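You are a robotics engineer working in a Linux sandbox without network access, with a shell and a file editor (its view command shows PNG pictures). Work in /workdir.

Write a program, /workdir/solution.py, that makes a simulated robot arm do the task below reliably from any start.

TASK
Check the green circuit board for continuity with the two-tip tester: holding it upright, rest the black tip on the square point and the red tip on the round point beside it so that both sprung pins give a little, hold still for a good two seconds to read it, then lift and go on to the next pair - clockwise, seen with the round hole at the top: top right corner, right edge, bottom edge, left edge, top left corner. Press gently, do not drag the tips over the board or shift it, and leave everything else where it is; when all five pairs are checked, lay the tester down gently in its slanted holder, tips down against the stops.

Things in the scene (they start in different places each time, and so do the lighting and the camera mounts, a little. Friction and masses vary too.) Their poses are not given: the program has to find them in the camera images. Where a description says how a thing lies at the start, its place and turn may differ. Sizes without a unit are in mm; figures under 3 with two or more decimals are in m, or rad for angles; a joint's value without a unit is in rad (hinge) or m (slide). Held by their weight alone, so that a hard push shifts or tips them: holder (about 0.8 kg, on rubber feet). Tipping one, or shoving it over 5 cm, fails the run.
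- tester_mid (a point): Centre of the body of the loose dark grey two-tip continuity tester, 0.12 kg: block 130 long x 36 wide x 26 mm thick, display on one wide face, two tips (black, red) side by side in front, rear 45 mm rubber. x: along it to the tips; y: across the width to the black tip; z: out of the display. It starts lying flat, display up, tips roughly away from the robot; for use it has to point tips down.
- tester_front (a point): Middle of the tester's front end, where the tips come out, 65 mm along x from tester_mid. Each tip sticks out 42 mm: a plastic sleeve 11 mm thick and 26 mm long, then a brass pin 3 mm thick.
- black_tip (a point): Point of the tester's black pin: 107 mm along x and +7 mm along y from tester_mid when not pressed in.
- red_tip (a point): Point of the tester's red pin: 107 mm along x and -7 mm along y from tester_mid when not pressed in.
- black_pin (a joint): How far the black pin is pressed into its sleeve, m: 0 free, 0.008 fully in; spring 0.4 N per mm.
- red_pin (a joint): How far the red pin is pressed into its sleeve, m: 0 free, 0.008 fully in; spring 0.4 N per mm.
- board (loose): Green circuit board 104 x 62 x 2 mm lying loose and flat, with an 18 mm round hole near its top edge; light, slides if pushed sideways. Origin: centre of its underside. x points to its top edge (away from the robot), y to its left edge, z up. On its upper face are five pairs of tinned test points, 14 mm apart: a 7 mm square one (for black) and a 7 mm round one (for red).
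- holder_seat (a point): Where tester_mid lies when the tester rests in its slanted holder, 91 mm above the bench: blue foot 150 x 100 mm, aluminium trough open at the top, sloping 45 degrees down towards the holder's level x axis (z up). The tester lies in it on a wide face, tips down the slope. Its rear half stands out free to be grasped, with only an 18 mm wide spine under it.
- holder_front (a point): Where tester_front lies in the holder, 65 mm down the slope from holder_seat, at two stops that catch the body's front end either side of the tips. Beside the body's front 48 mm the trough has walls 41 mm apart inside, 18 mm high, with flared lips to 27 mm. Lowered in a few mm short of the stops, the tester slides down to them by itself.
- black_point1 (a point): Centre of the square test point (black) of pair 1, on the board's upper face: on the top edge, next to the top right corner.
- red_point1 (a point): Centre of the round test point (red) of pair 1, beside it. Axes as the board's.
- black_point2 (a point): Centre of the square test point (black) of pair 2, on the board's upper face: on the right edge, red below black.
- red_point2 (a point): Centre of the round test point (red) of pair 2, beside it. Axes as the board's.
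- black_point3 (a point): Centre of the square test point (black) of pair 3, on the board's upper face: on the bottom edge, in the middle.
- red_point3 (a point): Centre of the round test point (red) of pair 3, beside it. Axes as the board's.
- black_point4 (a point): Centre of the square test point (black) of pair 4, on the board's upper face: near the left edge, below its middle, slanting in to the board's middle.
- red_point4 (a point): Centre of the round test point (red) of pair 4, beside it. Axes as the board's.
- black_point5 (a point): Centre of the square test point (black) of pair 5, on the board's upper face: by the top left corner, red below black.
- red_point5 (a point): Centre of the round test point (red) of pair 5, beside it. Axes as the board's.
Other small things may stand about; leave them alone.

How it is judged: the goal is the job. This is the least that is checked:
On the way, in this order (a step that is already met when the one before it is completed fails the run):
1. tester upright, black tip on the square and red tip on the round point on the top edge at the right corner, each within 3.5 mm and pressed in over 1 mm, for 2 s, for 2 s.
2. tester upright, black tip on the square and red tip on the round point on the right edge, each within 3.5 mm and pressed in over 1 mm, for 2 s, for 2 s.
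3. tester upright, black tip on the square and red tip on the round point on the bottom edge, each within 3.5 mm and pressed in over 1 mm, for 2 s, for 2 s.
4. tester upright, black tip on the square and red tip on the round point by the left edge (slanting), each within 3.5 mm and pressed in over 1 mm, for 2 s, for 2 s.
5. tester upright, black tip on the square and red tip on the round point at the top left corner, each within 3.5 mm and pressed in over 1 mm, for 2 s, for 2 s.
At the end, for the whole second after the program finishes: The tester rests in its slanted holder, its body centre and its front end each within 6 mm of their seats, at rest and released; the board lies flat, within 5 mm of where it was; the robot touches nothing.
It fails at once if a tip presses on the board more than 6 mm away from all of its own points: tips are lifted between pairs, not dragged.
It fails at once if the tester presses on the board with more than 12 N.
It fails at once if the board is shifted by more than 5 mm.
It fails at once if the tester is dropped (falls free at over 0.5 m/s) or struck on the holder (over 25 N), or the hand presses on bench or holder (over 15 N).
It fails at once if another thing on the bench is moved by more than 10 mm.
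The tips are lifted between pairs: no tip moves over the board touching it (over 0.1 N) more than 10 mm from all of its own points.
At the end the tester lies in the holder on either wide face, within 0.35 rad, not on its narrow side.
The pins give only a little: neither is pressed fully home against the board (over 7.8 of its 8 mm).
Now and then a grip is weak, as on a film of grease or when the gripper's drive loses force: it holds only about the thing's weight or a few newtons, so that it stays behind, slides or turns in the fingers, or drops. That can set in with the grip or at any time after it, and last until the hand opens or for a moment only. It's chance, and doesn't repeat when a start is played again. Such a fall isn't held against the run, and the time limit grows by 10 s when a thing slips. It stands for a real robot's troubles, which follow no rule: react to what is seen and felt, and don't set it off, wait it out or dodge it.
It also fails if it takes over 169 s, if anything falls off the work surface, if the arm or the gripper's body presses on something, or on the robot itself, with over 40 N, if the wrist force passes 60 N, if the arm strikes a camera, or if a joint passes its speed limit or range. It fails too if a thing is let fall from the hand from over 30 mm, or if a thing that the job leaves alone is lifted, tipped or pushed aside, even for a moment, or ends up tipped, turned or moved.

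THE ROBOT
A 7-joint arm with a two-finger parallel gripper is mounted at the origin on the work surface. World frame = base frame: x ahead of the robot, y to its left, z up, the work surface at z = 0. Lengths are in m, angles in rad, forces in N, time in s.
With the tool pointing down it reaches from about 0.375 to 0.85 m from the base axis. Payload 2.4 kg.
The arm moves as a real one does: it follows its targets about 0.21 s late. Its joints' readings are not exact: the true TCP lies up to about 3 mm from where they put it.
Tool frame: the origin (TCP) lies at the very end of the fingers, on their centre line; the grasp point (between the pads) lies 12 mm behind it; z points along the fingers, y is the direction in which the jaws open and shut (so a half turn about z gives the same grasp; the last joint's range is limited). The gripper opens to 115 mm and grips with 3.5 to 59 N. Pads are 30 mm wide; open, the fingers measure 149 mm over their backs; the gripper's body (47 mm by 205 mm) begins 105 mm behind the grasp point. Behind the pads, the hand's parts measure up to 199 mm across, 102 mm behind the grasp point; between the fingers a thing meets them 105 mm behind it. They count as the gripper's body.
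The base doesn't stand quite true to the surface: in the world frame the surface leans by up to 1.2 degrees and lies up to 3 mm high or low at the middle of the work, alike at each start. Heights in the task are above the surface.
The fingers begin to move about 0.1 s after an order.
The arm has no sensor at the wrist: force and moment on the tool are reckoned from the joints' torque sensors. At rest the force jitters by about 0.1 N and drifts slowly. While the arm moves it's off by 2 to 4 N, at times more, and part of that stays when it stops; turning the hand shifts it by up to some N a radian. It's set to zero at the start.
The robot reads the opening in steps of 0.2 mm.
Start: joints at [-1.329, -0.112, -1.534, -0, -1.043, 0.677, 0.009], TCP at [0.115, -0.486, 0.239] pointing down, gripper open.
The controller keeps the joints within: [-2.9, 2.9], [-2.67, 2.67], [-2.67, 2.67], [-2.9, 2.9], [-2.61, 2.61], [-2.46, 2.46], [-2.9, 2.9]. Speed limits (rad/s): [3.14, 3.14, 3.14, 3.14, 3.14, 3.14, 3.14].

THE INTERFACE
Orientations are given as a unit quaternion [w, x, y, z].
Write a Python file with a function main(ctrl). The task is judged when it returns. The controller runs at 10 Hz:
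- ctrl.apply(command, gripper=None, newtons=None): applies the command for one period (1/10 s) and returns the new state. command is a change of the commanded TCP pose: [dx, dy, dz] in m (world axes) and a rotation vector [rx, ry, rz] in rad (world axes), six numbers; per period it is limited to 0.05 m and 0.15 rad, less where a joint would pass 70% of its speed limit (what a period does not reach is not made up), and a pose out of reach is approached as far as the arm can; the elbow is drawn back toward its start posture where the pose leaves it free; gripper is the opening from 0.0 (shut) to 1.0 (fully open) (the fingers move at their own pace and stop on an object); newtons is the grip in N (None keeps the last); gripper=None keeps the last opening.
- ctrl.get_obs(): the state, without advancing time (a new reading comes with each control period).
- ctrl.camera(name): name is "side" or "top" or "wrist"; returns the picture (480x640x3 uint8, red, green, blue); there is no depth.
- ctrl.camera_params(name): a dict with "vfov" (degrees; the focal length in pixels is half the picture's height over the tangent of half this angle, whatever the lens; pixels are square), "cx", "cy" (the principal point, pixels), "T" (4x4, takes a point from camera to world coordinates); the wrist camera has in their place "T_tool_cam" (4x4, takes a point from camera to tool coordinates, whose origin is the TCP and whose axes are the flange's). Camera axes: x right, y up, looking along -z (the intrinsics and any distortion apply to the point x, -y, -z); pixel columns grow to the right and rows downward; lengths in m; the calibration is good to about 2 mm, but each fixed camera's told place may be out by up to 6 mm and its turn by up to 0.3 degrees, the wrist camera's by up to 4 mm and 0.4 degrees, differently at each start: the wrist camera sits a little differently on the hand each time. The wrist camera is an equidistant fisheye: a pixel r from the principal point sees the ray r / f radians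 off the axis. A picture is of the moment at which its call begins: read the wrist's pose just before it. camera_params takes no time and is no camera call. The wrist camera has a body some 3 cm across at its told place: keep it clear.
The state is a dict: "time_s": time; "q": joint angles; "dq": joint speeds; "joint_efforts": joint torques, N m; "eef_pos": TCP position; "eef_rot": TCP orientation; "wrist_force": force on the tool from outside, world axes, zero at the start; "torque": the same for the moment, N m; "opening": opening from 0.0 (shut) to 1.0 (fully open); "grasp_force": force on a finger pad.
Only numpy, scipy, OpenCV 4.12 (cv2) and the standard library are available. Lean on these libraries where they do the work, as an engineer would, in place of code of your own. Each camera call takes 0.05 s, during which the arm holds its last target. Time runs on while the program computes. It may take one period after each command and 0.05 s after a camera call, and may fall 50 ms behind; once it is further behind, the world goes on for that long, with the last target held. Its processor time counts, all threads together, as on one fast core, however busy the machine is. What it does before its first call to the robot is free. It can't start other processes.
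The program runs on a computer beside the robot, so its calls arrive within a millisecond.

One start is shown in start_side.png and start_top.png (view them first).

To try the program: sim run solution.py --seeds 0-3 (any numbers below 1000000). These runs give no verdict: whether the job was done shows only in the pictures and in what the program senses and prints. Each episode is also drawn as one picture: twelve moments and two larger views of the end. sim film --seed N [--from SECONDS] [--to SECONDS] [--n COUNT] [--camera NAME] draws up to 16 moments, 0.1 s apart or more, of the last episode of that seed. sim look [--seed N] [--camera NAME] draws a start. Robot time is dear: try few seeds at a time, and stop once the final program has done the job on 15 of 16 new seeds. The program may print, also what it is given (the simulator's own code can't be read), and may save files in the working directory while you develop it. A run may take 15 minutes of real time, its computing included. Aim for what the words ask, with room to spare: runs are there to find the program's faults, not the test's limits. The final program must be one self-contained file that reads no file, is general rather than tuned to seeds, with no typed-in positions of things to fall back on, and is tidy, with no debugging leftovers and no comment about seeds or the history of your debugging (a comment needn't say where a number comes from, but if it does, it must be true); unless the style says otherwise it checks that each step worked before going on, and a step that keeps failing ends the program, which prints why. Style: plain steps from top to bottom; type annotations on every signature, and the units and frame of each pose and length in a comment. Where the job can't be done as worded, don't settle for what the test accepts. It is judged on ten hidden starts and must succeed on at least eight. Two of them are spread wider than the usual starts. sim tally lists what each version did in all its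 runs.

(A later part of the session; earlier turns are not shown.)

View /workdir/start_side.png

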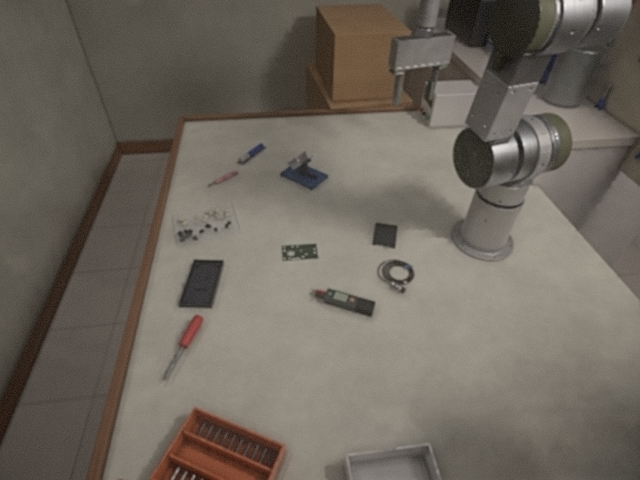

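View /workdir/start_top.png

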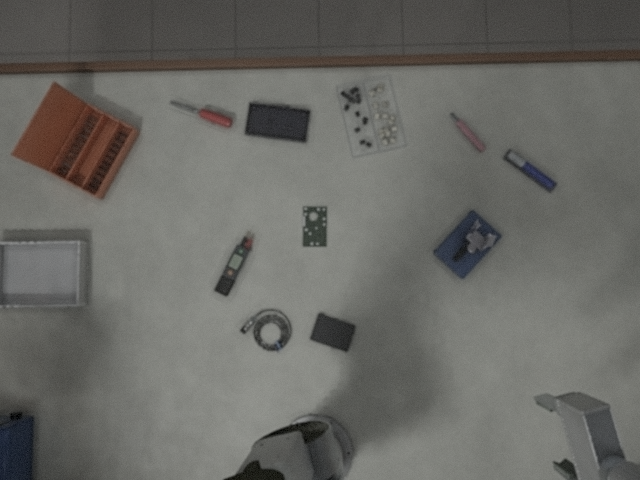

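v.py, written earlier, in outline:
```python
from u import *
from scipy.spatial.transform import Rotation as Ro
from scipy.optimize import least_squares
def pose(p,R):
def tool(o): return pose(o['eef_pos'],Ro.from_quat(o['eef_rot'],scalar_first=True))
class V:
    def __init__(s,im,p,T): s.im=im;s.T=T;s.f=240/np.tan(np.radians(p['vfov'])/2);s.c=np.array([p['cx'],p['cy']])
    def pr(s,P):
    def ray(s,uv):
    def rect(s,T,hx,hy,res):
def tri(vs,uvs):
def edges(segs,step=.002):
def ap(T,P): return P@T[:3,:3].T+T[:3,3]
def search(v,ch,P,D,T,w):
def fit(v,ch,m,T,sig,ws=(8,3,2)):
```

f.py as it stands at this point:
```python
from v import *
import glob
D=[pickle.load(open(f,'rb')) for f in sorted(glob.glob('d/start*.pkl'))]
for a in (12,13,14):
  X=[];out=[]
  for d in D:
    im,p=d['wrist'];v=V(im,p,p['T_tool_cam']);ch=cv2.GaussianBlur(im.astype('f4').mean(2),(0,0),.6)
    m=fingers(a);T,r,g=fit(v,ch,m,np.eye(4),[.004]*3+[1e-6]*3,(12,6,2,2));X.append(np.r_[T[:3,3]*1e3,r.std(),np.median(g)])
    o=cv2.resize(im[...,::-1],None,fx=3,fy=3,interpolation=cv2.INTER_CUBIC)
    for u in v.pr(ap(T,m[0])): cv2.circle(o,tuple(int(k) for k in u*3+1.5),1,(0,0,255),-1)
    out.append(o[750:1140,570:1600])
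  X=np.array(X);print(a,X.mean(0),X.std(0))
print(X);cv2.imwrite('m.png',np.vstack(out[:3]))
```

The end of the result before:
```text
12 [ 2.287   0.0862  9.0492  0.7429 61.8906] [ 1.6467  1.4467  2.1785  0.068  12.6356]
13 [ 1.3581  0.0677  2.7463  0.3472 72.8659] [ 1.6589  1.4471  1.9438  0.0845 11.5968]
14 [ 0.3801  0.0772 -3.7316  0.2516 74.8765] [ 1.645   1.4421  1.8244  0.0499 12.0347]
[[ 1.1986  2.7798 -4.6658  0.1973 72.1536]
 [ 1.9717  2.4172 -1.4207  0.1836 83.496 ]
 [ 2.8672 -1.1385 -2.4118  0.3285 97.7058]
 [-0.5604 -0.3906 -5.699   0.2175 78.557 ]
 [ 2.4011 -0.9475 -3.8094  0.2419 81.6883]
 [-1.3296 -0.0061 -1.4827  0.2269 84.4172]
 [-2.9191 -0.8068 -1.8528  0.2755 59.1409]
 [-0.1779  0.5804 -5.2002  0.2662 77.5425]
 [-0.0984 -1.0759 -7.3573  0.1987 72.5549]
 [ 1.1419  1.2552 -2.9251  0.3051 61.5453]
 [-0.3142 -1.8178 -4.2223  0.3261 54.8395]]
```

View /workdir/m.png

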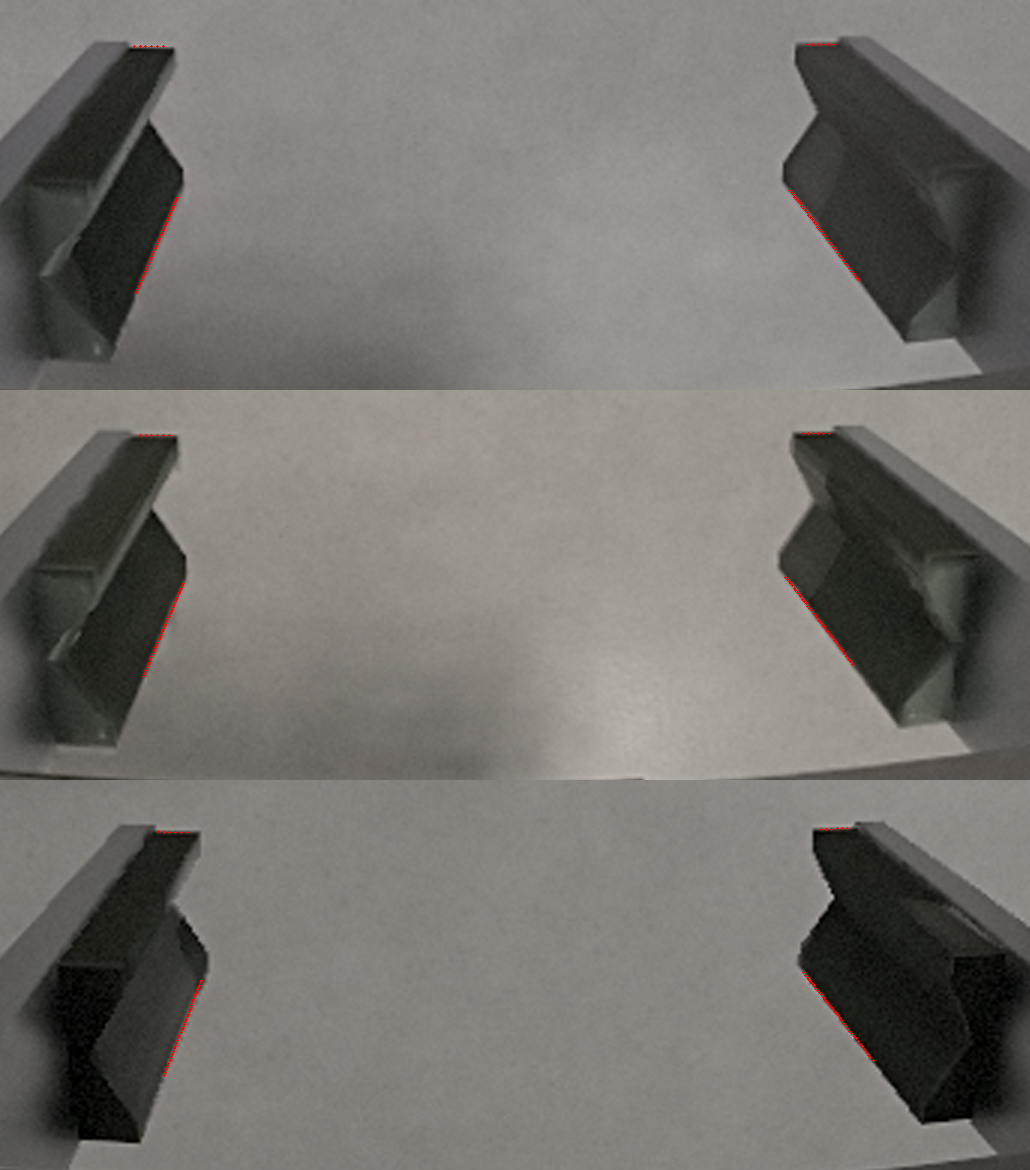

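```bash
cd /workdir; cat > f.py <<'E'
from v import *
import glob
D=[pickle.load(open(f,'rb')) for f in sorted(glob.glob('d/start*.pkl'))]
def fingers(a1,a2,g,v0,v1,g1=7):
    s=[((-a1,g+7,0),(-a1,g+1,0)),((a2,g,-3),(a2,g,-40)),((v0,g+g1,0),(v1,g+1,0))]
    s+=[((b[0],-b[1],b[2]),(a[0],-a[1],a[2])) for a,b in s]
    return edges(s,.001)
prm=np.array([13.5,13.5,57.5,1,9.5,7.])
for it in range(3):
  X=[];out=[];obs=[]
  for d in D:
    im,p=d['wrist'];v=V(im,p,p['T_tool_cam']);ch=cv2.GaussianBlur(im.astype('f4').mean(2),(0,0),.6)
    m=fingers(*prm);T,r,g=fit(v,ch,m,np.eye(4),[.004]*3+[1e-6]*3,(12,6,2,2));X.append(np.r_[T[:3,3]*1e3,r.std(),np.median(g)])
    q,n,_=search(v,ch,*m,T,2);obs.append((v,q,n,T))
    o=cv2.resize(im[...,::-1],None,fx=3,fy=3,interpolation=cv2.INTER_CUBIC)
    for u in v.pr(ap(T,m[0])): cv2.circle(o,tuple(int(k) for k in u*3+1.5),1,(0,0,255),-1)
    out.append(o[750:1140,570:1600])
  X=np.array(X);print(prm,X.mean(0),X.std(0))
  N=len(m[0])
  def mod(pp):
    a1,a2,g,v0,v1,g1=pp
    s=[((-a1,g+7,0),(-a1,g+1,0)),((a2,g,-3),(a2,g,-40)),((v0,g+g1,0),(v1,g+1,0))]
    s+=[((b[0],-b[1],b[2]),(a[0],-a[1],a[2])) for a,b in s]
    cnt=[max(2,int(np.linalg.norm(np.array(b,float)/1e3-np.array(a,float)/1e3)/.001)) for a,b in S0]
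    return np.concatenate([np.array(a)+((np.arange(n)+.5)/n)[:,None]*(np.array(b)-a) for (a,b),n in zip(s,cnt)])/1e3
  a1,a2,g,v0,v1,g1=prm
  S0=[((-a1,g+7,0),(-a1,g+1,0)),((a2,g,-3),(a2,g,-40)),((v0,g+g1,0),(v1,g+1,0))];S0+=[((b[0],-b[1],b[2]),(a[0],-a[1],a[2])) for a,b in S0]
  def f(x):
    P=mod(np.r_[x[:5],7]);t=x[5:].reshape(-1,3)
    return np.concatenate([((v.pr(P+k/1e3)-q)*n).sum(1)/.3 for (v,q,n,T),k in zip(obs,t)]+[t.ravel()/2])
  x=least_squares(f,np.r_[prm[:5],X[:,:3].ravel()],loss='soft_l1').x;prm=np.r_[x[:5],7].round(2)
print(X);cv2.imwrite('m.png',np.vstack(out[:3]))
E
python3 f.py
```

```text
[13.5 13.5 57.5  1.   9.5  7. ] [ 0.893   0.0334 -0.098   0.4094 76.4094] [ 1.655   1.455   1.6811  0.0993 12.8353]
[12.48 16.26 58.75 -0.77  9.33  7.  ] [ 0.0012 -0.3447  0.3555  0.4642 75.6807] [ 1.6843  1.4825  1.6797  0.0415 12.4761]
[12.48 16.04 58.6  -1.34  9.46  7.  ] [-0.0182 -0.2971  0.0799  0.4873 74.4966] [ 1.6778  1.4794  1.6341  0.0504 12.0378]
[[ 0.829   2.4592 -0.5884  0.4328 73.007 ]
 [ 1.5823  2.1211  2.1724  0.4692 80.7078]
 [ 2.5226 -1.6202  1.2189  0.5433 98.5642]
 [-0.9244 -0.7262 -1.4233  0.5509 80.7978]
 [ 2.0499 -1.3223  0.3629  0.4066 76.836 ]
 [-1.7586 -0.3481  2.9166  0.4612 80.1454]
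 [-3.4098 -1.2415  1.3134  0.4887 59.0724]
 [-0.5554  0.2584 -0.9896  0.5402 74.3923]
 [-0.4618 -1.4647 -2.9213  0.4205 81.4311]
 [ 0.7087  0.8518 -0.2095  0.5095 60.1054]
 [-0.7831 -2.2353 -0.9728  0.5379 54.4033]]
```

```bash
cd /workdir; cat > g.py <<'E'
from v import *
d=pickle.load(open('d/p1.pkl','rb'));S=d['shots'];p=d['par']['wrist']
C=p['T_tool_cam'].copy();C[:3,3]-=np.array([1.7,2.7,-1])/1e3
W=[V(s[1]['wrist'],p,tool(s[0])@C) for s in S]
def rectm(hx,hy,z=0,c=3,cx=0): return [((cx+hx,hy-c,z),(cx+hx,-hy+c,z)),((cx+hx-c,-hy,z),(cx-hx+c,-hy,z)),((cx-hx,-hy+c,z),(cx-hx,hy-c,z)),((cx-hx+c,hy,z),(cx+hx-c,hy,z))]
gray=lambda v:cv2.GaussianBlur(v.im.astype('f4').mean(2),(0,0),.6)
Z=lambda p,y:pose(p,Ro.from_euler('z',y,degrees=True))
sig=[.01,.01,.01,1e-6,1e-6,.1]
def rep(n,T,r,g): print(n,T[:3,3]*1e3,Ro.from_matrix(T[:3,:3]).as_euler('xyz',degrees=True),r.std().round(2),np.median(g))
for i in (0,1,2,3,4,5,7,8,9):
    T,r,g=fit(W[i],gray(W[i]),edges(rectm(52,31)),Z([.586,-.004,0],15),sig,(14,8,3,2));rep(f'board{i}',T,r,g)
    if i==3:B=T
for i in (0,1):
    T,r,g=fit(W[i],gray(W[i]),edges(rectm(75,50,c=8)),Z([.541,-.326,0.01],-16),sig,(14,8,3,2));rep('holder',T,r,g);H=T
for i in (4,5,6):
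    T,r,g=fit(W[i],gray(W[i]),edges(rectm(65,18)),Z([.513,.192,0.026],-21),sig,(14,8,3,2));rep('tester',T,r,g)
    if i==4:Te=T
G=lambda i:(255*(i/255.)**.6).astype('uint8')
a=W[3].rect(B,.06,.04,.000125);b=W[4].rect(Te@pose([.02,0,0],Ro.identity()),.096,.03,.0002);c=W[1].rect(H,.08,.06,1/6000)
cv2.imwrite('m.png',G(np.hstack([a[:960],b[:960],c[:960]]))[...,::-1])
Hi=np.linalg.inv(H)
for n,u0,u1 in (('spineL',(270,418),(302,537)),('spineR',(349,421),(400,539)),('floorL',(229,308),(250,381)),('floorR',(402,313),(458,388)),('lipLrear',(182,222),(195,287)),('lipRrear',(454,228),(523,298)),('lipLf',(206,98),(219,109)),('lipRf',(441,108),(499,125)),('floorfrontL',(268,183),(290,208)),('floorfrontR',(375,185),(419,211)),('stopL',(266,122),(290,140)),('stopR',(377,125),(423,146))):
    P,r=tri(W[:2],[np.array(u0)/4+[240-.375,60-.375],np.array(u1)*180/700+[245-.37,95-.37]]);print(n,ap(Hi,P)*1e3,r)
E
python3 g.py
```

View /workdir/m.png

```text
board0 [589.6235 -16.3794   1.7549] [ 0.      0.     16.9128] 0.67 94.35068
board1 [590.151  -16.1979   0.834 ] [ 0.      0.     16.8683] 0.77 99.68144
board2 [592.7272 -13.8123   0.547 ] [ 0.     -0.     17.2895] 0.24 59.05539
board3 [591.044  -10.7289  -2.5133] [ 0.     -0.     11.6908] 1.5 10.416527
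board4 [594.0694 -11.6311   1.8473] [-0.     -0.     17.2734] 0.19 64.386925
board5 [593.5353 -10.3725   2.1602] [-0.      0.     17.2538] 0.21 59.854034
board7 [593.7697 -12.6809   1.7559] [ 0.      0.     17.2037] 0.25 54.102356
board8 [593.2193 -16.0392   1.9426] [ 0.      0.     17.1893] 0.62 58.07627
board9 [592.5336 -11.826    1.5138] [-0.     -0.     17.3286] 0.18 71.58541
holder [ 546.891  -340.1782    3.8457] [  0.       0.     -17.5101] 0.18 28.054384
holder [ 546.9082 -340.2087    3.9626] [  0.       0.     -17.5164] 0.2 31.287827
tester [517.9053 185.3978  23.8963] [  0.       0.     -20.3716] 0.42 55.9684
tester [518.0034 186.1421  22.0062] [ -0.      -0.     -20.3233] 0.33 66.27361
tester [515.5007 187.601   24.8309] [  0.      -0.     -20.3633] 0.51 46.285328
spineL [-28.082    8.0099  87.858 ] [-0.3853  0.0868  0.3113 -0.0698]
spineR [-27.9417  -9.8431  86.7943] [ 0.0457 -0.0136 -0.0372  0.0107]
floorL [-2.1532 19.6472 61.4401] [-0.0987  0.0207  0.0802 -0.0168]
floorR [ -1.6368 -21.6603  61.8127] [ 0.0844 -0.033  -0.0693  0.0258]
lipLrear [16.5103 30.1119 77.3055] [-0.0902  0.0156  0.0719 -0.0127]
lipRrear [ 17.5093 -31.5545  77.1923] [-0.3351  0.1658  0.2723 -0.1267]
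lipLf [54.1152 29.4924 37.9585] [ 0.0137 -0.0033 -0.0111  0.0027]
lipRf [ 53.6287 -30.1681  39.2164] [-0.0681  0.0395  0.0563 -0.031 ]
floorfrontL [33.7857 13.464  25.9263] [-0.1949  0.0573  0.1604 -0.0462]
floorfrontR [ 34.4091 -14.7902  26.7735] [ 0.1187 -0.0513 -0.0983  0.0408]
stopL [47.9453 14.0217 38.5463] [-0.1278  0.0408  0.1042 -0.0325]
stopR [ 47.9413 -14.0777  40.4139] [-0.1112  0.0529  0.0912 -0.0415]
```

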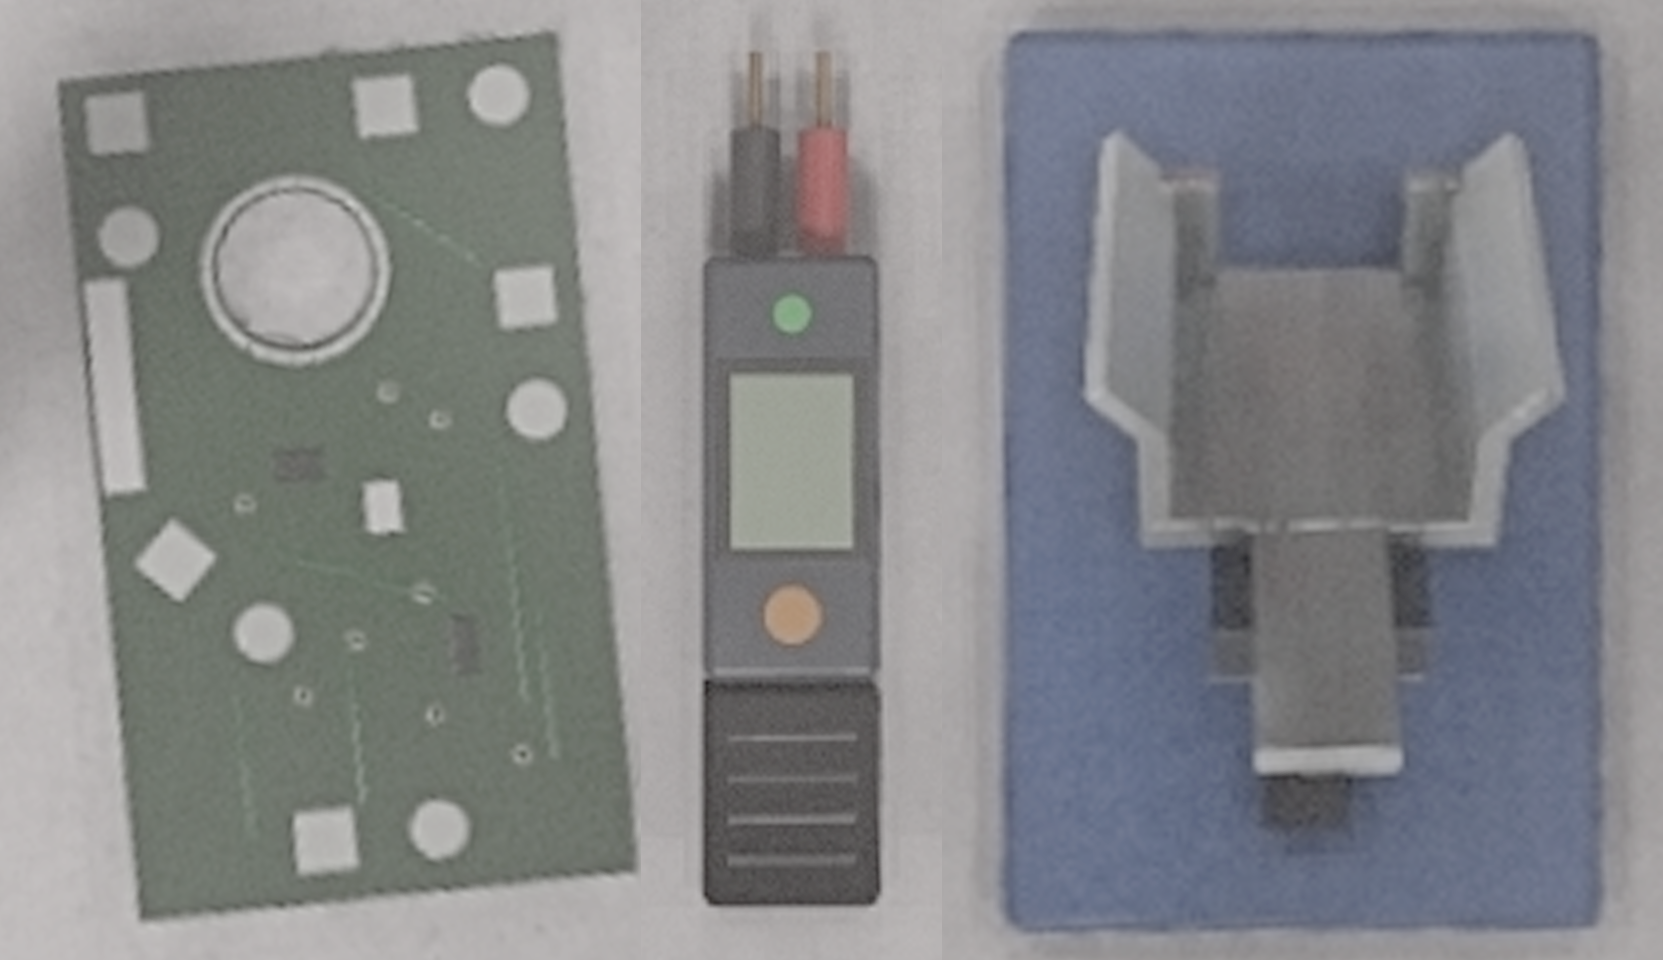

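```bash
cd /workdir; cat > a_vision.py <<'E'
"""Check five pairs of test points on a circuit board with a two-tip continuity tester.

The tester is picked off the bench, laid in its holder and gripped again more nearly along its length, so that
the arm can hold it upright. The wrist camera steers the tips onto each pair; the pins' springs are felt as force.

Units are m, rad, N and s unless a name or comment says otherwise. A pose is a 4x4 matrix that takes points of the
thing's own frame to the frame named in its comment. Own frames:
  tool    origin at the TCP, z along the fingers, y across the jaws; the camera sits on the -x side
  tester  origin at the body's centre, x to the tips, y to the black tip, z out of the display
  board   origin at the centre of its upper face, x to the top edge, z up
  holder  origin at the centre of the foot's upper face, x level towards the slope's low end, z up
"""
from dataclasses import dataclass
from typing import Any, Callable, Optional, Sequence

import cv2
import numpy as np
from scipy.optimize import least_squares
from scipy.spatial.transform import Rotation

Array = np.ndarray
Numbers = Sequence[float] | Array

cv2.setNumThreads(1)


class Failure(Exception):
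    """The job cannot go on."""


class Setback(Exception):
    """A step did not work, but the job can be taken up again from where the tester now is."""


# ---------------------------------------------------------------- poses

def shift(x: float, y: float, z: float) -> Array:
    """Pose of a pure translation, m."""
    pose = np.eye(4)
    pose[:3, 3] = x, y, z
    return pose


def turn(x: float, y: float, z: float) -> Array:
    """Pose of a pure rotation, given as a rotation vector, rad."""
    pose = np.eye(4)
    pose[:3, :3] = cv2.Rodrigues(np.array([x, y, z], float))[0]
    return pose


def carry(pose: Array, points: Numbers) -> Array:
    """Points (m) of a pose's own frame, expressed in its parent frame."""
    return np.asarray(points) @ pose[:3, :3].T + pose[:3, 3]


def heading(pose: Array) -> float:
    """Angle of a pose's x axis about the parent's z axis, rad."""
    return float(np.arctan2(pose[1, 0], pose[0, 0]))


def difference(start: Array, end: Array) -> Array:
    """Translation (m) and rotation vector (rad) from one pose to another, in their parent's axes."""
    rotation = Rotation.from_matrix(end[:3, :3] @ start[:3, :3].T)
    return np.r_[end[:3, 3] - start[:3, 3], rotation.as_rotvec()]


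# ---------------------------------------------------------------- pictures

@dataclass
class View:
    """A picture and the camera that took it."""
    image: Array        # red, green, blue, balanced so that the bench is a grey of about 1
    camera: Array       # camera pose in the world
    focal: float        # pixels
    centre: Array       # principal point, pixels
    fisheye: bool

    def project(self, points: Array) -> Array:
        """Pixels of world points (m)."""
        local = (points - self.camera[:3, 3]) @ self.camera[:3, :3] * [1, -1, -1]
        radius = np.hypot(local[..., 0], local[..., 1]) + 1e-12
        spread = np.arctan2(radius, local[..., 2]) if self.fisheye else radius / local[..., 2]
        return self.centre + local[..., :2] * (self.focal * spread / radius)[..., None]

    def colours(self, pixels: Array) -> Array:
        """Colours at a 2-D array of pixels; bench grey outside the picture."""
        return cv2.remap(self.image, pixels.astype(np.float32), None, cv2.INTER_LINEAR, borderValue=(1, 1, 1))

    def flatten(self, plane: Array, half: Numbers, step: float) -> tuple[Array, Array]:
        """Map of the xy plane of a world pose, +-half (m) in x and y at step m a pixel, and its points (m, plane)."""
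        x, y = np.meshgrid(np.arange(-half[0], half[0], step), np.arange(-half[1], half[1], step))
        points = np.dstack([x, y, np.zeros_like(x)])
        return self.colours(self.project(carry(plane, points))), points


def make_view(picture: Array, params: dict[str, Any], camera: Array) -> View:
    """View from a raw picture, its camera's parameters and the camera's pose in the world."""
    image = cv2.GaussianBlur(picture.astype(np.float32), (0, 0), 0.6)
    image /= np.median(image[:360:6, ::6].reshape(-1, 3), axis=0)
    focal = picture.shape[0] / 2 / np.tan(np.radians(params["vfov"]) / 2)
    return View(image, camera, focal, np.array([params["cx"], params["cy"]]), "T_tool_cam" in params)


# Weights on red, green and blue that are high on the thing named.
BRIGHT = np.array([1, 1, 1]) / 3
DARK = -BRIGHT
RED = np.array([1, -0.5, -0.5])
GREEN = np.array([-0.5, 1, -0.5])
BLUE = np.array([-0.7, -0.3, 1])


def tint(image: Array, weights: Array) -> Array:
    """Strength of a colour in an image, whatever the brightness."""
    return (image @ weights / (image @ BRIGHT + 0.15)).astype(np.float32)


def blobs(mask: Array) -> list[Array]:
    """Outer contours of a mask, pixels."""
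    return list(cv2.findContours(mask.astype(np.uint8), cv2.RETR_EXTERNAL, cv2.CHAIN_APPROX_NONE)[0])


# ---------------------------------------------------------------- fitting outlines to pictures
# An outline is an array with one row per sample of a thing's edges: the point (m, own frame), the edge's
# direction, and colour weights that are higher to the left of that direction than to the right in the picture.

def line(start_mm: Numbers, end_mm: Numbers, weights: Array, spacing_mm: float = 2.0) -> Array:
    """Outline of a straight edge between two points (mm, own frame)."""
    start, along = np.array(start_mm, float), np.subtract(end_mm, start_mm)
    length = np.linalg.norm(along)
    count = max(1, round(length / spacing_mm))
    return np.array([np.r_[(start + along * (i + 0.5) / count) / 1000, along / length, weights] for i in range(count)])


def polygon(corners_mm: Array, weights: Array, trim: float = 0.1, spacing_mm: float = 2.0) -> Array:
    """Outline through anticlockwise corners (mm, own frame), less a share trim at both ends of each side."""
    sides = zip(corners_mm, np.roll(corners_mm, -1, axis=0))
    return np.vstack([line(a + trim * (b - a), b - trim * (b - a), weights, spacing_mm) for a, b in sides])


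def rectangle(centre_mm: Numbers, length_mm: float, width_mm: float, weights: Array, spacing_mm: float = 2.0) -> Array:
    """Outline of a rectangle parallel to the xy plane (mm, own frame)."""
    corners = np.array([[1, 1, 0], [-1, 1, 0], [-1, -1, 0], [1, -1, 0]]) * [length_mm / 2, width_mm / 2, 0]
    return polygon(corners + centre_mm, weights, spacing_mm=spacing_mm)


def circle(centre_mm: Numbers, radius_mm: float, weights: Array) -> Array:
    """Outline of a disc parallel to the xy plane (mm, own frame)."""
    angles = np.arange(12) * np.pi / 6
    corners = np.c_[np.cos(angles), np.sin(angles), np.zeros(12)] * radius_mm / np.cos(np.pi / 12)
    return polygon(corners + centre_mm, weights, spacing_mm=radius_mm)


def moved(outline: Array, pose: Array) -> Array:
    """An outline expressed in the parent frame of a pose."""
    return np.c_[carry(pose, outline[:, :3]), outline[:, 3:6] @ pose[:3, :3].T, outline[:, 6:]]


def find_edges(view: View, outline: Array, reach: int) -> tuple[Array, Array, Array]:
    """For an outline in the world: the strongest edge within reach pixels of each sample, its normal, its contrast."""
    pixels = view.project(outline[:, :3])
    along = view.project(outline[:, :3] + 1e-4 * outline[:, 3:6]) - pixels
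    left = np.c_[along[:, 1], -along[:, 0]] / np.linalg.norm(along, axis=1)[:, None]
    offsets = np.arange(-reach - 1, reach + 1.01, 0.25)
    profiles = np.einsum("nkc,nc->nk", view.colours(pixels[:, None] + offsets[:, None] * left[:, None]), outline[:, 6:])
    rise = profiles[:, 8:] - profiles[:, :-8]
    contrast = rise.max(axis=1)
    peak = np.maximum(rise - 0.6 * contrast[:, None], 0) + 1e-9
    peak *= np.abs(np.arange(rise.shape[1]) - rise.argmax(axis=1)[:, None]) <= 6
    return pixels + (peak @ offsets[4:-4] / peak.sum(axis=1))[:, None] * left, left, contrast


def fit(view: View, outline: Array, guess: Array, slack: Numbers,
        reaches: Sequence[int] = (6, 3, 2)) -> tuple[Array, float]:
    """World pose that lays an outline on a picture's edges, and the share of the outline that found its edge.

    slack is how far the guess (world pose) may be out along (m) and about (rad) its own axes.
    """
    def pose_of(change: Array) -> Array:
        return guess @ shift(*(change * slack)[:3]) @ turn(*(change * slack)[3:])

    def misses(change: Array) -> Array:
        return np.sum((view.project(carry(pose_of(change), outline[:, :3])) - edges) * normals, axis=1)

    change = np.zeros(6)
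    for reach in reaches:
        edges, normals, contrast = find_edges(view, moved(outline, pose_of(change)), reach)
        seen = contrast > 0.04
        change = least_squares(lambda c: np.r_[misses(c) * seen / (0.2 * reach), c], change,
                               loss="cauchy", ftol=1e-3, max_nfev=15).x
    return pose_of(change), float(np.mean(seen & (np.abs(misses(change)) < 1.0)))


# ---------------------------------------------------------------- what the things look like (mm, own frames)

ON_BENCH = (0.01, 0.01, 0.01, 0.003, 0.003, 0.1)   # slack of a thing that lies flat: m along, rad about its axes

# Edges of the open hand's pads that the wrist camera sees against the bench.
PAD_EDGES_MM = [((-13, 64.5, 0), (-13, 58.5, 0)), ((14, 57.5, -3), (14, 57.5, -40)), ((1.5, 64.5, 0), (10, 58.5, 0))]
FINGERS = np.vstack([line(a, b, BRIGHT, 1) for a, b in PAD_EDGES_MM]
                    + [line(np.multiply(b, [1, -1, 1]), np.multiply(a, [1, -1, 1]), BRIGHT, 1) for a, b in PAD_EDGES_MM])

BOARD_SIZE = (0.104, 0.062)     # m
BOARD_RIM = rectangle((0, 0, 0), 104, 62, DARK, 4)
FOOT_SIZE = (0.150, 0.100)      # m
FOOT_RIM = rectangle((0, 0, 0), 150, 100, BLUE, 3)
FOOT_HEIGHT = 0.010             # m above the bench


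def tester_outline(face: int) -> Array:
    """The tester's edges, seen from the display's side (face +1) or from the back (face -1)."""
    side = np.array([1, face, face])
    parts = [line((-18, -17.6, 11), (60, -17.6, 11), DARK, 5), line((60, 17.6, 11), (-18, 17.6, 11), DARK, 5),
             line((-65, 14, 11.5), (-65, -14, 11.5), DARK, 4)]
    for y, weights in ((7 * face, DARK), (-7 * face, RED)):
        parts += [line((78, y - 5.5, 0), (89, y - 5.5, 0), weights), line((89, y + 5.5, 0), (78, y + 5.5, 0), weights),
                  line((91, y - 3, 5), (91, y + 3, 5), weights, 1.5)]
    if face > 0:
        parts += [rectangle((23.7, 0, 13.3), 35, 24.8, BRIGHT), circle((53.3, 0, 13.3), 3.7, GREEN),
                  circle((-6.8, 0, 13.3), 5.9, RED)]
    return np.vstack(parts) * np.r_[side, side, 1, 1, 1]


def tester_spots(face: int) -> Array:
    """Spots on and around the tester for a coarse search: point (m, tester frame) and colour (bench = 1)."""
    body, rubber, bench = (0.4, 0.4, 0.43), (0.22, 0.22, 0.22), (1, 1, 1)
    spots = [(x, y * face, 0, *colour) for x in (73, 79, 85) for y, colour in ((7, rubber), (-7, (0.9, 0.3, 0.3)))] * 2
    spots += [(x, y, 13, *rubber) for x in (-58, -45, -30) for y in (-11, 0, 11)]
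    spots += [(x, y, 13, *body) for x in (-13, 0, 47, 59) for y in (-12, 12)]
    spots += [(x, y, 0, *bench) for x in (-50, -20, 10, 40, 60, 85) for y in (-27, 27)]
    spots += [(x, y, 0, *bench) for x in (-76, 118) for y in (-10, 10)]
    spots += [(x, y, 13, *((0.8, 0.9, 0.75) if face > 0 else body)) for x in (12, 24, 36) for y in (-6, 6)]
    if face > 0:
        spots += [(53, 0, 13, 0.4, 0.85, 0.45), (-7, 0, 13, 1.0, 0.7, 0.45)] * 2
    return np.array(spots, float) * [0.001, 0.001 * face, 0.001 * face, 1, 1, 1]


TESTER_OUTLINE = {face: tester_outline(face) for face in (1, -1)}
TESTER_SPOTS = {face: tester_spots(face) for face in (1, -1)}
TIPS = np.array([0.107, 0, 0])              # m, tester frame: midway between the free pins' points
RED_SLEEVE = np.array([0.079, -0.007, 0])   # m, tester frame
HALF_THICKNESS = 0.013                      # m


# ---------------------------------------------------------------- finding the things

def find_plate(view: View, weights: Array, size: Numbers, plane: Array, half: Numbers, step: float) -> Optional[Array]:
    """World pose (x away from the robot) of a coloured rectangle of this size (m) in a map as for View.flatten."""
    image, points = view.flatten(plane, half, step)
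    strength = tint(cv2.GaussianBlur(image, (0, 0), 1.0), weights)
    best, least = None, 0.02
    for level in (0.07, 0.1, 0.14, 0.2, 0.28):
        mask = cv2.morphologyEx((strength > level).astype(np.uint8), cv2.MORPH_OPEN, np.ones((3, 3)))
        for contour in blobs(mask):
            corners = cv2.boxPoints(cv2.minAreaRect(contour)) * step
            short, long = sorted((corners[1] - corners[0], corners[2] - corners[1]), key=np.linalg.norm)
            error = np.hypot(np.linalg.norm(long) - size[0], np.linalg.norm(short) - size[1])
            if error < least:
                centre = points[0, 0] + np.r_[corners.mean(axis=0), 0]
                best, least = plane @ shift(*centre) @ turn(0, 0, np.arctan2(long[1], long[0])), error
    if best is not None and best[0, 0] < 0:
        best = best @ turn(0, 0, np.pi)
    return best


def likeness(view: View, poses: Array, face: int) -> Array:
    """How like the tester the picture looks (-1 to 1) at each of a stack of world poses."""
    def features(colours: Array) -> Array:
        grey = (colours @ BRIGHT)[..., None]
        mixed = np.concatenate([grey - grey.mean(axis=-2, keepdims=True), 1.5 * (colours - grey)], axis=-1)
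        return mixed / (np.linalg.norm(mixed, axis=(-2, -1), keepdims=True) + 1e-9)

    spots = TESTER_SPOTS[face]
    points = spots[:, :3] @ poses[:, :3, :3].transpose(0, 2, 1) + poses[:, None, :3, 3]
    return np.sum(features(view.colours(view.project(points))) * features(spots[:, 3:]), axis=(1, 2))


def face_up(tester: Array) -> int:
    """+1 if the display of a tester (world pose) is uppermost, else -1."""
    return 1 if tester[2, 2] > 0 else -1


def find_lying_tester(view: View, plane: Array, half: Numbers, step: float) -> Optional[Array]:
    """World pose of the tester, lying on either wide face in a map as for View.flatten; starts from red spots."""
    image, points = view.flatten(plane, half, step)
    red = tint(cv2.GaussianBlur(image, (0, 0), 0.003 / step), RED)
    peaks = points[(red > 0.12) & (red == cv2.dilate(red, np.ones((9, 9))))]
    nudges = np.array([shift(x, y, 0) for x in (-0.004, 0, 0.004) for y in (-0.002, 0, 0.002)])
    best, highest = None, 0.7
    for face in (1, -1):
        flip = turn(0 if face > 0 else np.pi, 0, 0) @ shift(*-RED_SLEEVE)
        turns = np.array([turn(0, 0, angle) @ flip for angle in np.radians(np.arange(0, 360, 3))])
        for peak in peaks:
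            poses = plane @ shift(*peak) @ turns
            poses = poses[likeness(view, poses, face).argmax()] @ nudges
            scores = likeness(view, poses, face)
            if scores.max() > highest:
                best, highest = poses[scores.argmax()], scores.max()
    return best


def find_pairs(view: View, board: Array) -> list[Array]:
    """Poses (board frame) of the pairs, clockwise from the top: origin midway, y to the square point, z up."""
    step = 0.0002   # m a pixel
    image, points = view.flatten(board, np.divide(BOARD_SIZE, 2) - 0.0008, step)
    grey = (image @ BRIGHT).astype(np.float32)
    ground = cv2.morphologyEx(cv2.GaussianBlur(grey, (0, 0), 2), cv2.MORPH_OPEN, np.ones((55, 55)))
    above = grey - ground
    mask = above > np.maximum(0.5 * cv2.dilate(cv2.GaussianBlur(above, (0, 0), 4), np.ones((15, 15))), 0.06)
    found = []
    for contour in blobs(cv2.morphologyEx(mask.astype(np.uint8), cv2.MORPH_OPEN, np.ones((5, 5)))):
        moments = cv2.moments(contour)
        sides = np.array(cv2.minAreaRect(contour)[1])
        if np.all(np.abs(sides * step - 0.007) < 0.0013):
            centre = points[0, 0] + np.array([moments["m10"], moments["m01"], 0]) / moments["m00"] * step
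            found.append((moments["m00"] / sides.prod(), centre))
    found.sort(key=lambda point: -point[0])     # a square fills more of its box than a disc does
    pairs = []
    for i, (_, square) in enumerate(found):
        for _, disc in found[i + 1:]:
            across = square - disc
            if abs(np.linalg.norm(across) - 0.014) < 0.001:
                pairs.append(shift(*(square + disc) / 2) @ turn(0, 0, np.arctan2(-across[0], across[1])))
    return sorted(pairs, key=lambda pair: np.arctan2(-pair[1, 3], pair[0, 3]) % (2 * np.pi))


def board_outline(pairs: list[Array]) -> Array:
    """The board's rim and the edges of its test points, from the pairs' poses in the board frame."""
    pair_outline = np.vstack([rectangle((0, 7, 0), 7, 7, BRIGHT), circle((0, -7, 0), 3.5, BRIGHT)])
    return np.vstack([BOARD_RIM] + [moved(pair_outline, pair) for pair in pairs])
E
cat > t.py <<'E'
from a_vision import *
import pickle,glob,time
np.set_printoptions(precision=3,suppress=True,linewidth=160)
def S(T): return None if T is None else np.r_[T[:3,3]*1e3,Rotation.from_matrix(T[:3,:3]).as_euler('xyz',degrees=True)].round(1)
def tool(o):
    T=shift(*o['eef_pos']);T[:3,:3]=Rotation.from_quat(o['eef_rot'],scalar_first=True).as_matrix();return T
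def draw(v,ol,T,k=4,img=None):
    o=cv2.resize((255*np.clip(v.image/1.4,0,1)**.7).astype('uint8')[...,::-1],None,fx=k,fy=k,interpolation=cv2.INTER_CUBIC) if img is None else img
    for u in v.project(carry(T,ol[:,:3])): cv2.circle(o,tuple(int(a) for a in u*k+k/2),1,(0,255,255),-1)
    return o
if __name__=='__main__':
  for f in sorted(glob.glob('d/start*.pkl')):
    d=pickle.load(open(f,'rb'));im,p=d['top'];t=time.time();v=make_view(im,p,p['T'])
    A=((.3,.55),.0025)
    print(S(find_plate(v,GREEN,BOARD_SIZE,shift(.55,0,.002),*A)),S(find_plate(v,BLUE,FOOT_SIZE,shift(.55,0,.01),*A)),S(find_lying_tester(v,shift(.55,0,.013),*A)),round(time.time()-t,2))
    im,p=d['wrist'];v=make_view(im,p,p['T_tool_cam']);T,s=fit(v,FINGERS,np.eye(4),[.004]*3+[1e-6]*3,(12,6,2));print('   ',S(T),s)
  d=pickle.load(open('d/p1.pkl','rb'));p=d['par']['wrist'];C=shift(-.0015,-.0027,.001)@p['T_tool_cam']
  W=[make_view(s[1]['wrist'],p,tool(s[0])@C) for s in d['shots']]
  for i in (0,1):
    H=find_plate(W[i],BLUE,FOOT_SIZE,shift(.541,-.326,.01),(.12,.12),.001);print(S(H));H,s=fit(W[i],FOOT_RIM,H,ON_BENCH);print('H',S(H),s)
  for i in (2,3):
    t=time.time();B=find_plate(W[i],GREEN,BOARD_SIZE,shift(.586,-.004,.002),(.09,.09),.001);print(S(B));B,s=fit(W[i],BOARD_RIM,B,ON_BENCH);print('B',S(B),s)
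    P=find_pairs(W[i],B);print([S(q)[[0,1,5]] for q in P],time.time()-t)
  for i in (2,3,4,5,7,8,9):
    t=time.time();B2,s=fit(W[i],board_outline(P),B,ON_BENCH);print(i,S(B2),s,time.time()-t)
  for i in (4,5,6):
    T=find_lying_tester(W[i],shift(.52,.187,.013),(.13,.13),.0015);print(S(T));T,s=fit(W[i],TESTER_OUTLINE[1],T,ON_BENCH);print('T',S(T),s)
    if i==4: cv2.imwrite('m.png',draw(W[i],TESTER_OUTLINE[1],T)[300:1300,1100:1600])
E
python3 t.py
```

```text
[583.3  -3.8   2.    0.    0.   17.4] [ 541.3 -325.4   10.     0.     0.   -17.7] [512.7 192.9  13.    0.    0.  -18. ] 0.25
    [ 1.2  2.7 -0.8  0.   0.  -0. ] 0.9905660377358491
None [ 465.6 -387.6   10.     0.     0.   -28.9] [468.3 390.3  13.    0.    0.   18. ] 0.19
    [ 2.   2.4  2.   0.  -0.  -0. ] 1.0
None [570. 250.  10.   0.   0.   0.] [ 507.  -181.8   13.     0.     0.    -6. ] 0.12
    [ 2.8 -1.2  0.5  0.  -0.   0. ] 0.8490566037735849
None [ 476.7 -193.4   10.     0.     0.    11.3] [429.5 363.2  13.    0.    0.   -6. ] 0.11
    [-0.5 -0.4 -1.8 -0.   0.  -0. ] 0.9905660377358491
[580.3 -59.6   2.    0.    0.   -4.6] [ 525.9 -265.9   10.     0.     0.     2.5] [569.  269.7  13.    0.    0.  -33. ] 0.13
    [ 2.4 -1.  -0.1  0.   0.   0. ] 0.9811320754716981
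[561.6 109.9   2.    0.    0.  -18.4] [ 485.5 -280.2   10.     0.     0.     2.7] [471.7 279.2  13.    0.    0.   -9. ] 0.18
    [-1.3 -0.   3.   0.   0.   0. ] 0.9528301886792453
[487.  120.9   2.    0.    0.   14.9] [532.1 250.8  10.    0.    0.    1.2] [ 499.  -240.3   13.     0.     0.   -33. ] 0.26
    [-2.9 -0.9  1.2  0.   0.   0. ] 0.9433962264150944
None [ 423.3 -256.6   10.     0.     0.   -15.3] [470.8 305.9  13.    0.    0.    3. ] 0.22
    [-0.2  0.6 -1.2 -0.   0.  -0. ] 1.0
None [590.4 168.   10.    0.    0.   -9. ] [ 497.2 -189.8   13.     0.     0.    -6. ] 0.17
    [-0.1 -1.1 -3.4  0.   0.   0. ] 0.9528301886792453
[482.2  30.2   2.    0.    0.   23.2] [512.8 300.1  10.    0.    0.  -19.7] [ 537.9 -313.6   13.     0.     0.    -3. ] 0.13
    [ 1.1  1.2 -1.   0.  -0.   0. ] 0.8679245283018868
[613.4  -6.2   2.    0.    0.   34.7] [426.1 242.4  10.    0.    0.  -10.6] [ 505.7 -195.8   13.     0.     0.    48. ] 0.14
    [-0.5 -1.9 -1.3  0.  -0.   0. ] 0.9528301886792453
[ 546.2 -340.    10.     0.     0.   -17.7]
H [ 546.8 -340.     1.4   -0.    -0.   -17.6] 1.0
[ 546.9 -339.9   10.     0.     0.   -17.6]
H [ 546.4 -340.     2.5    0.    -0.   -17.5] 1.0
[592.5 -13.9   2.    0.    0.   16.7]
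B [592.5 -13.8   0.6   0.   -0.   17.3] 0.9848484848484849
[array([ 45. , -16. ,  -0.2]), array([ 12.9, -24. , -90. ]), array([-44.3,   0.1,   0.2]), array([-13.2,  17.2, -45.2]), array([ 39. ,  24.1, -90.2])] 0.1847245693206787
[592.5 -13.4   2.    0.    0.   17.5]
B [592.6 -13.6   1.    0.    0.   17.3] 1.0
[array([ 44.9, -16.1,  -0.1]), array([ 12.8, -24. , -89.9]), array([-44.4,   0.1,   0.2]), array([-13.2,  17.1, -45.1]), array([ 39. ,  24. , -89.7])] 0.06533050537109375
2 [592.6 -13.8   0.7   0.    0.   17.3] 1.0 0.021561861038208008
3 [592.6 -13.6   1.    0.   -0.   17.3] 1.0 0.020962238311767578
4 [594.2 -12.7   1.    0.4  -0.   17.3] 0.9516129032258065 0.03108668327331543
5 [594.1 -11.9   1.    0.5   0.   17.3] 0.8978494623655914 0.027120113372802734
7 [592.4 -13.    0.9   0.7  -0.1  17.2] 0.9354838709677419 0.03378462791442871
8 [592.9 -13.7   0.    0.8  -0.   17.3] 0.8817204301075269 0.031183958053588867
9 [592.9 -13.    1.1   0.6   0.   17.2] 0.8870967741935484 0.029663562774658203
[517.5 184.5  13.    0.    0.  -21. ]
T [517.8 185.5  12.9   0.    0.1 -20.4] 0.965034965034965
[518.  182.6  13.    0.    0.  -18. ]
T [518.  186.3  14.6  -0.    1.4 -20.3] 0.993006993006993
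[515.7 183.8  13.    0.    0.  -18. ]
T [517.1 187.1  15.7  -0.    1.5 -20.5] 0.972027972027972
```

```bash
cd /workdir; python3 - <<'E'
import re
s=open('a_vision.py').read()
s=s.replace("""        mask = cv2.morphologyEx((strength > level).astype(np.uint8), cv2.MORPH_OPEN, np.ones((3, 3)))
        for contour in blobs(mask):
            corners = cv2.boxPoints(cv2.minAreaRect(contour)) * step""","""        mask = cv2.morphologyEx((strength > level).astype(np.uint8), cv2.MORPH_OPEN, np.ones((3, 3)))
        for contour in blobs(mask):
            corners = cv2.boxPoints(cv2.minAreaRect(contour)) * step""")
s=s.replace("ON_BENCH = (0.01, 0.01, 0.01, 0.003, 0.003, 0.1)","ON_BENCH = (0.01, 0.01, 0.01, 0.012, 0.012, 0.1)")
open('a_vision.py','w').write(s)
from t import *
out=[]
for f in sorted(glob.glob('d/start*.pkl')):
    d=pickle.load(open(f,'rb'));im,p=d['top'];v=make_view(im,p,p['T'])
    im,_=v.flatten(shift(.55,0,.002),(.15,.2),.0025);g=tint(cv2.GaussianBlur(im,(0,0),1),GREEN);print(g.max());out.append(np.clip(g*1000,0,255))
cv2.imwrite('m.png',np.hstack(out))
d=pickle.load(open('d/p1.pkl','rb'));L=d['log']
for o,p,q in L[36:62]: print(round(o['time_s'],2),(p*1e3).round(1),((o['eef_pos']-p)*1e3).round(2),o['wrist_force'])
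E
```

View /workdir/m.png

```text
0.15637802
0.09188627
0.12494335
0.13583507
0.17006347
0.16583493
0.13282295
0.10815317
0.088594876
0.13325098
0.1359749
3.85 [ 500. -330.  150.] [-0.05 -5.32  9.  ] [ 1.524  6.32  -1.212]
3.95 [ 500. -330.  150.] [ 0.32 -5.47  8.77] [ 1.52   6.273 -0.883]
4.05 [ 500. -330.  150.] [ 0.4  -5.45  8.45] [ 1.296  6.359 -1.074]
4.3 [ 500.5 -326.4  150. ] [ 0.4  -9.26  8.54] [ 1.263  6.267 -1.266]
4.4 [ 502.2 -315.7  150. ] [ -0.35 -19.19   8.58] [ 0.823  5.656 -1.523]
4.5 [ 504.8 -298.5  150. ] [ -0.02 -32.82   8.39] [ 1.884  3.27  -1.512]
4.6 [ 508.3 -275.4  150. ] [ -2.33 -44.37   8.02] [ 1.387  3.342 -1.201]
4.7 [ 512.5 -247.5  150. ] [ -4.75 -54.64   8.32] [ 0.919  3.319 -0.875]
4.8 [ 517.3 -216.   150. ] [ -5.77 -63.6    9.02] [2.062 4.018 0.101]
4.9 [ 522.4 -182.2  150. ] [ -6.37 -70.29   9.38] [1.536 3.377 0.693]
5.0 [ 527.6 -147.8  150. ] [ -6.63 -74.12   9.64] [ 1.13   2.604 -0.137]
5.1 [ 532.7 -114.   150. ] [ -6.51 -74.97   9.87] [2.134 4.393 0.424]
5.2 [537.5 -82.5 150. ] [ -6.1  -72.77  10.01] [2.027 4.998 0.746]
5.3 [541.7 -54.6 150. ] [ -5.4  -67.6   10.08] [1.289 4.962 0.333]
5.4 [545.2 -31.5 150. ] [ -4.45 -59.66  10.07] [1.813 4.47  1.008]
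5.5 [547.8 -14.3 150. ] [ -3.25 -49.31   9.99] [1.481 4.373 0.045]
5.6 [549.5  -3.6 150. ] [ -2.72 -36.89  10.01] [ 0.414  5.468 -0.149]
5.7 [550.  -0. 150.] [ -2.31 -23.12   9.87] [0.429 5.132 0.353]
5.8 [550.  -0. 150.] [ -1.28 -12.89   9.13] [0.939 4.531 0.326]
5.9 [550.  -0. 150.] [-0.16 -8.73  8.7 ] [0.566 4.587 0.177]
6.0 [550.  -0. 150.] [ 0.3  -7.46  8.51] [-0.036  4.282  0.385]
6.1 [550.  -0. 150.] [ 0.53 -7.    8.41] [0.226 4.346 0.402]
6.2 [550.  -0. 150.] [ 0.67 -6.75  8.41] [0.008 4.368 0.326]
6.3 [550.  -0. 150.] [ 0.74 -6.53  8.42] [-0.1    4.405  0.26 ]
6.55 [550.7  -0.  142. ] [ 0.16 -6.16 16.47] [-0.134  4.463  0.269]
6.65 [552.5  -0.  120. ] [-0.63 -6.08 37.68] [-0.532  5.085  1.325]
[ WARN:0@0.677] global loadsave.cpp:1063 imwrite_ Unsupported depth image for selected encoder is fallbacked to CV_8U.
```

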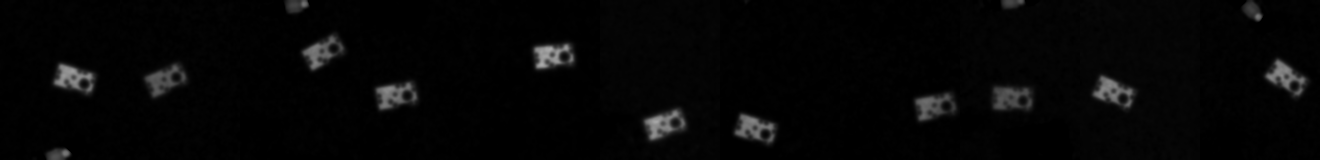

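```bash
cd /workdir; sed -i 's/for level in (0.07, 0.1, 0.14, 0.2, 0.28):/for level in (0.02, 0.03, 0.045, 0.07, 0.1, 0.15, 0.22):/' a_vision.py; python3 t.py | grep -c None; cat > ik.py <<'E'
from t import *
AX=np.array([[0,0,1],[0,1,0],[0,-1,0],[0,0,1],[0,-1,0],[0,1,0],[0,0,1.]])
OFF=np.array([[0,.0124,.3222],[0,0,.3241],[0,0,.4574],[0,-.0168,0],[0,0,.1338],[0,0,.3694],[0,0,0]])
Q0=np.array([-1.329,-0.112,-1.534,0,-1.043,0.677,0.009]);LIM=np.array([2.9,2.67,2.67,2.9,2.61,2.46,2.9])
def fk(q):
    T=np.eye(4);P=[];A=[]
    for i in range(7):
        P.append(T[:3,3].copy());A.append(T[:3,:3]@AX[i]);T=T@turn(*(AX[i]*q[i]))@shift(*OFF[i])
    P=np.array(P);A=np.array(A);return T,np.r_[np.cross(A,T[:3,3]-P).T,A.T],P
def ik(G,q,W):
    for _ in range(300):
        T,J,P=fk(q);e=difference(T,G);e*=min(1,.1/np.linalg.norm(e));Ji=J.T@np.linalg.inv(J@J.T+1e-5*np.eye(6))
        q=np.clip(q+Ji@e+.1*(np.eye(7)-Ji@J)@(W*(Q0-q)),-LIM,LIM)
    return q,np.linalg.norm(difference(fk(q)[0],G))
R0=turn(0,np.pi,0)
if __name__=='__main__':
  d=pickle.load(open('d/p1.pkl','rb'))
  for o,_ in d['shots']:
    print(o['q'],ik(tool(o),o['q'],np.ones(7))[0]-o['q'],ik(tool(o),o['q'],np.array([0,1,1,1,1,1,0]))[0]-o['q'])
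  for r,z,t in ((.375,.01,0),(.42,.01,10),(.42,.01,20),(.48,.01,20),(.45,.09,20),(.42,.09,20),(.45,.09,10),(.68,.12,-25),(.72,.12,-25),(.68,.12,-35),(.85,.01,0)):
    q,e=ik(shift(r,0,z)@turn(0,-np.radians(t),0)@R0,d['shots'][2][0]['q'],np.ones(7));print(r,z,t,q,round(e,4),fk(q)[2][[2,4,5]][:,[0,2]].ravel())
E
python3 ik.py
```

```text
0
[-0.638  0.04  -1.415  0.005 -0.966  0.702 -0.375] [-0.  0.  0.  0. -0. -0. -0.] [-0.  0.  0. -0. -0. -0. -0.]
[-0.588  0.174 -1.415  0.006 -0.886  0.65  -0.326] [-0.     0.001  0.001  0.    -0.003 -0.003 -0.   ] [-0.     0.001  0.001 -0.    -0.003 -0.002  0.   ]
[-0.003  0.031 -1.559 -0.001 -0.942  0.591 -0.002] [-0.    -0.    -0.     0.     0.001  0.001 -0.   ] [-0.    -0.    -0.    -0.     0.001  0.001  0.   ]
[-0.002  0.155 -1.67  -0.001 -0.84   0.457 -0.001] [-0.     0.     0.     0.    -0.001 -0.    -0.   ] [ 0.     0.     0.     0.    -0.001 -0.001  0.   ]
[ 0.371  0.021 -1.667 -0.013 -0.924  0.516  0.722] [-0.    -0.001 -0.001  0.     0.003  0.003 -0.   ] [-0.    -0.    -0.001 -0.     0.002  0.001  0.   ]
[ 0.749 -0.288 -2.053 -0.434 -0.926  0.267  1.224] [-0.012 -0.045 -0.052  0.001  0.138  0.127 -0.009] [-0.    -0.001 -0.001  0.     0.004  0.004 -0.   ]
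[ 1.007 -0.346 -2.253 -0.766 -0.935  0.245  1.642] [-0.057 -0.113 -0.107 -0.     0.325  0.292 -0.047] [ 0.003  0.007  0.006 -0.    -0.017 -0.016  0.003]
[ 0.004  1.007 -0.487 -0.004 -0.763  1.64   0.006] [-0.    -0.029 -0.058  0.     0.081  0.052  0.   ] [-0.    -0.029 -0.058  0.     0.081  0.052  0.   ]
[-0.513  0.348 -1.393  0.656 -0.863  0.924  1.078] [-0.008  0.03   0.046 -0.001 -0.109 -0.091  0.003] [-0.008  0.027  0.042 -0.001 -0.1   -0.083  0.003]
[ 0.509  0.338 -1.445 -0.658 -0.858  0.886 -1.044] [ 0.001  0.004  0.006  0.    -0.015 -0.013 -0.   ] [ 0.008  0.028  0.042  0.001 -0.1   -0.083 -0.003]
0.375 0.01 0 [ 0.012 -0.329 -2.168  0.    -1.01   0.293  0.012] 0.0 [-0.105  0.629  0.336  0.508  0.375  0.379]
0.42 0.01 10 [ 0.013 -0.417 -2.251 -0.003 -0.961  0.172  0.014] 0.0 [-0.131  0.619  0.31   0.5    0.356  0.374]
0.42 0.01 20 [ 0.018 -0.66  -2.441 -0.007 -1.018 -0.006  0.02 ] 0.0 [-0.199  0.578  0.249  0.483  0.294  0.357]
0.48 0.01 20 [ 0.014 -0.43  -2.304 -0.006 -0.866  0.052  0.017] 0.0 [-0.135  0.617  0.301  0.48   0.354  0.357]
0.45 0.09 20 [ 0.016 -0.644 -2.271 -0.006 -1.036  0.13   0.017] 0.0 [-0.195  0.581  0.262  0.556  0.324  0.437]
0.42 0.09 20 [ 0.018 -0.756 -2.328 -0.006 -1.116  0.104  0.019] 0.0 [-0.223  0.558  0.235  0.557  0.294  0.437]
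0.45 0.09 10 [ 0.012 -0.41  -2.082 -0.002 -1.005  0.291  0.012] 0.0 [-0.129  0.619  0.326  0.573  0.386  0.454]
0.68 0.12 -25 [ 0.005  0.965 -0.561  0.002 -0.614  1.438  0.006] 0.0 [0.266 0.507 0.723 0.527 0.836 0.455]
0.72 0.12 -25 [ 0.005  1.139 -0.341  0.002 -0.429  1.669  0.006] 0.0 [0.294 0.458 0.75  0.499 0.876 0.455]
0.68 0.12 -35 [ 0.005  1.245 -0.251  0.004 -0.354  1.902  0.006] 0.0 [0.307 0.426 0.763 0.46  0.892 0.423]
0.85 0.01 0 [ 0.005  1.046 -0.599  0.    -0.486  1.01   0.005] 0.0 [0.28  0.485 0.737 0.451 0.85  0.379]
```

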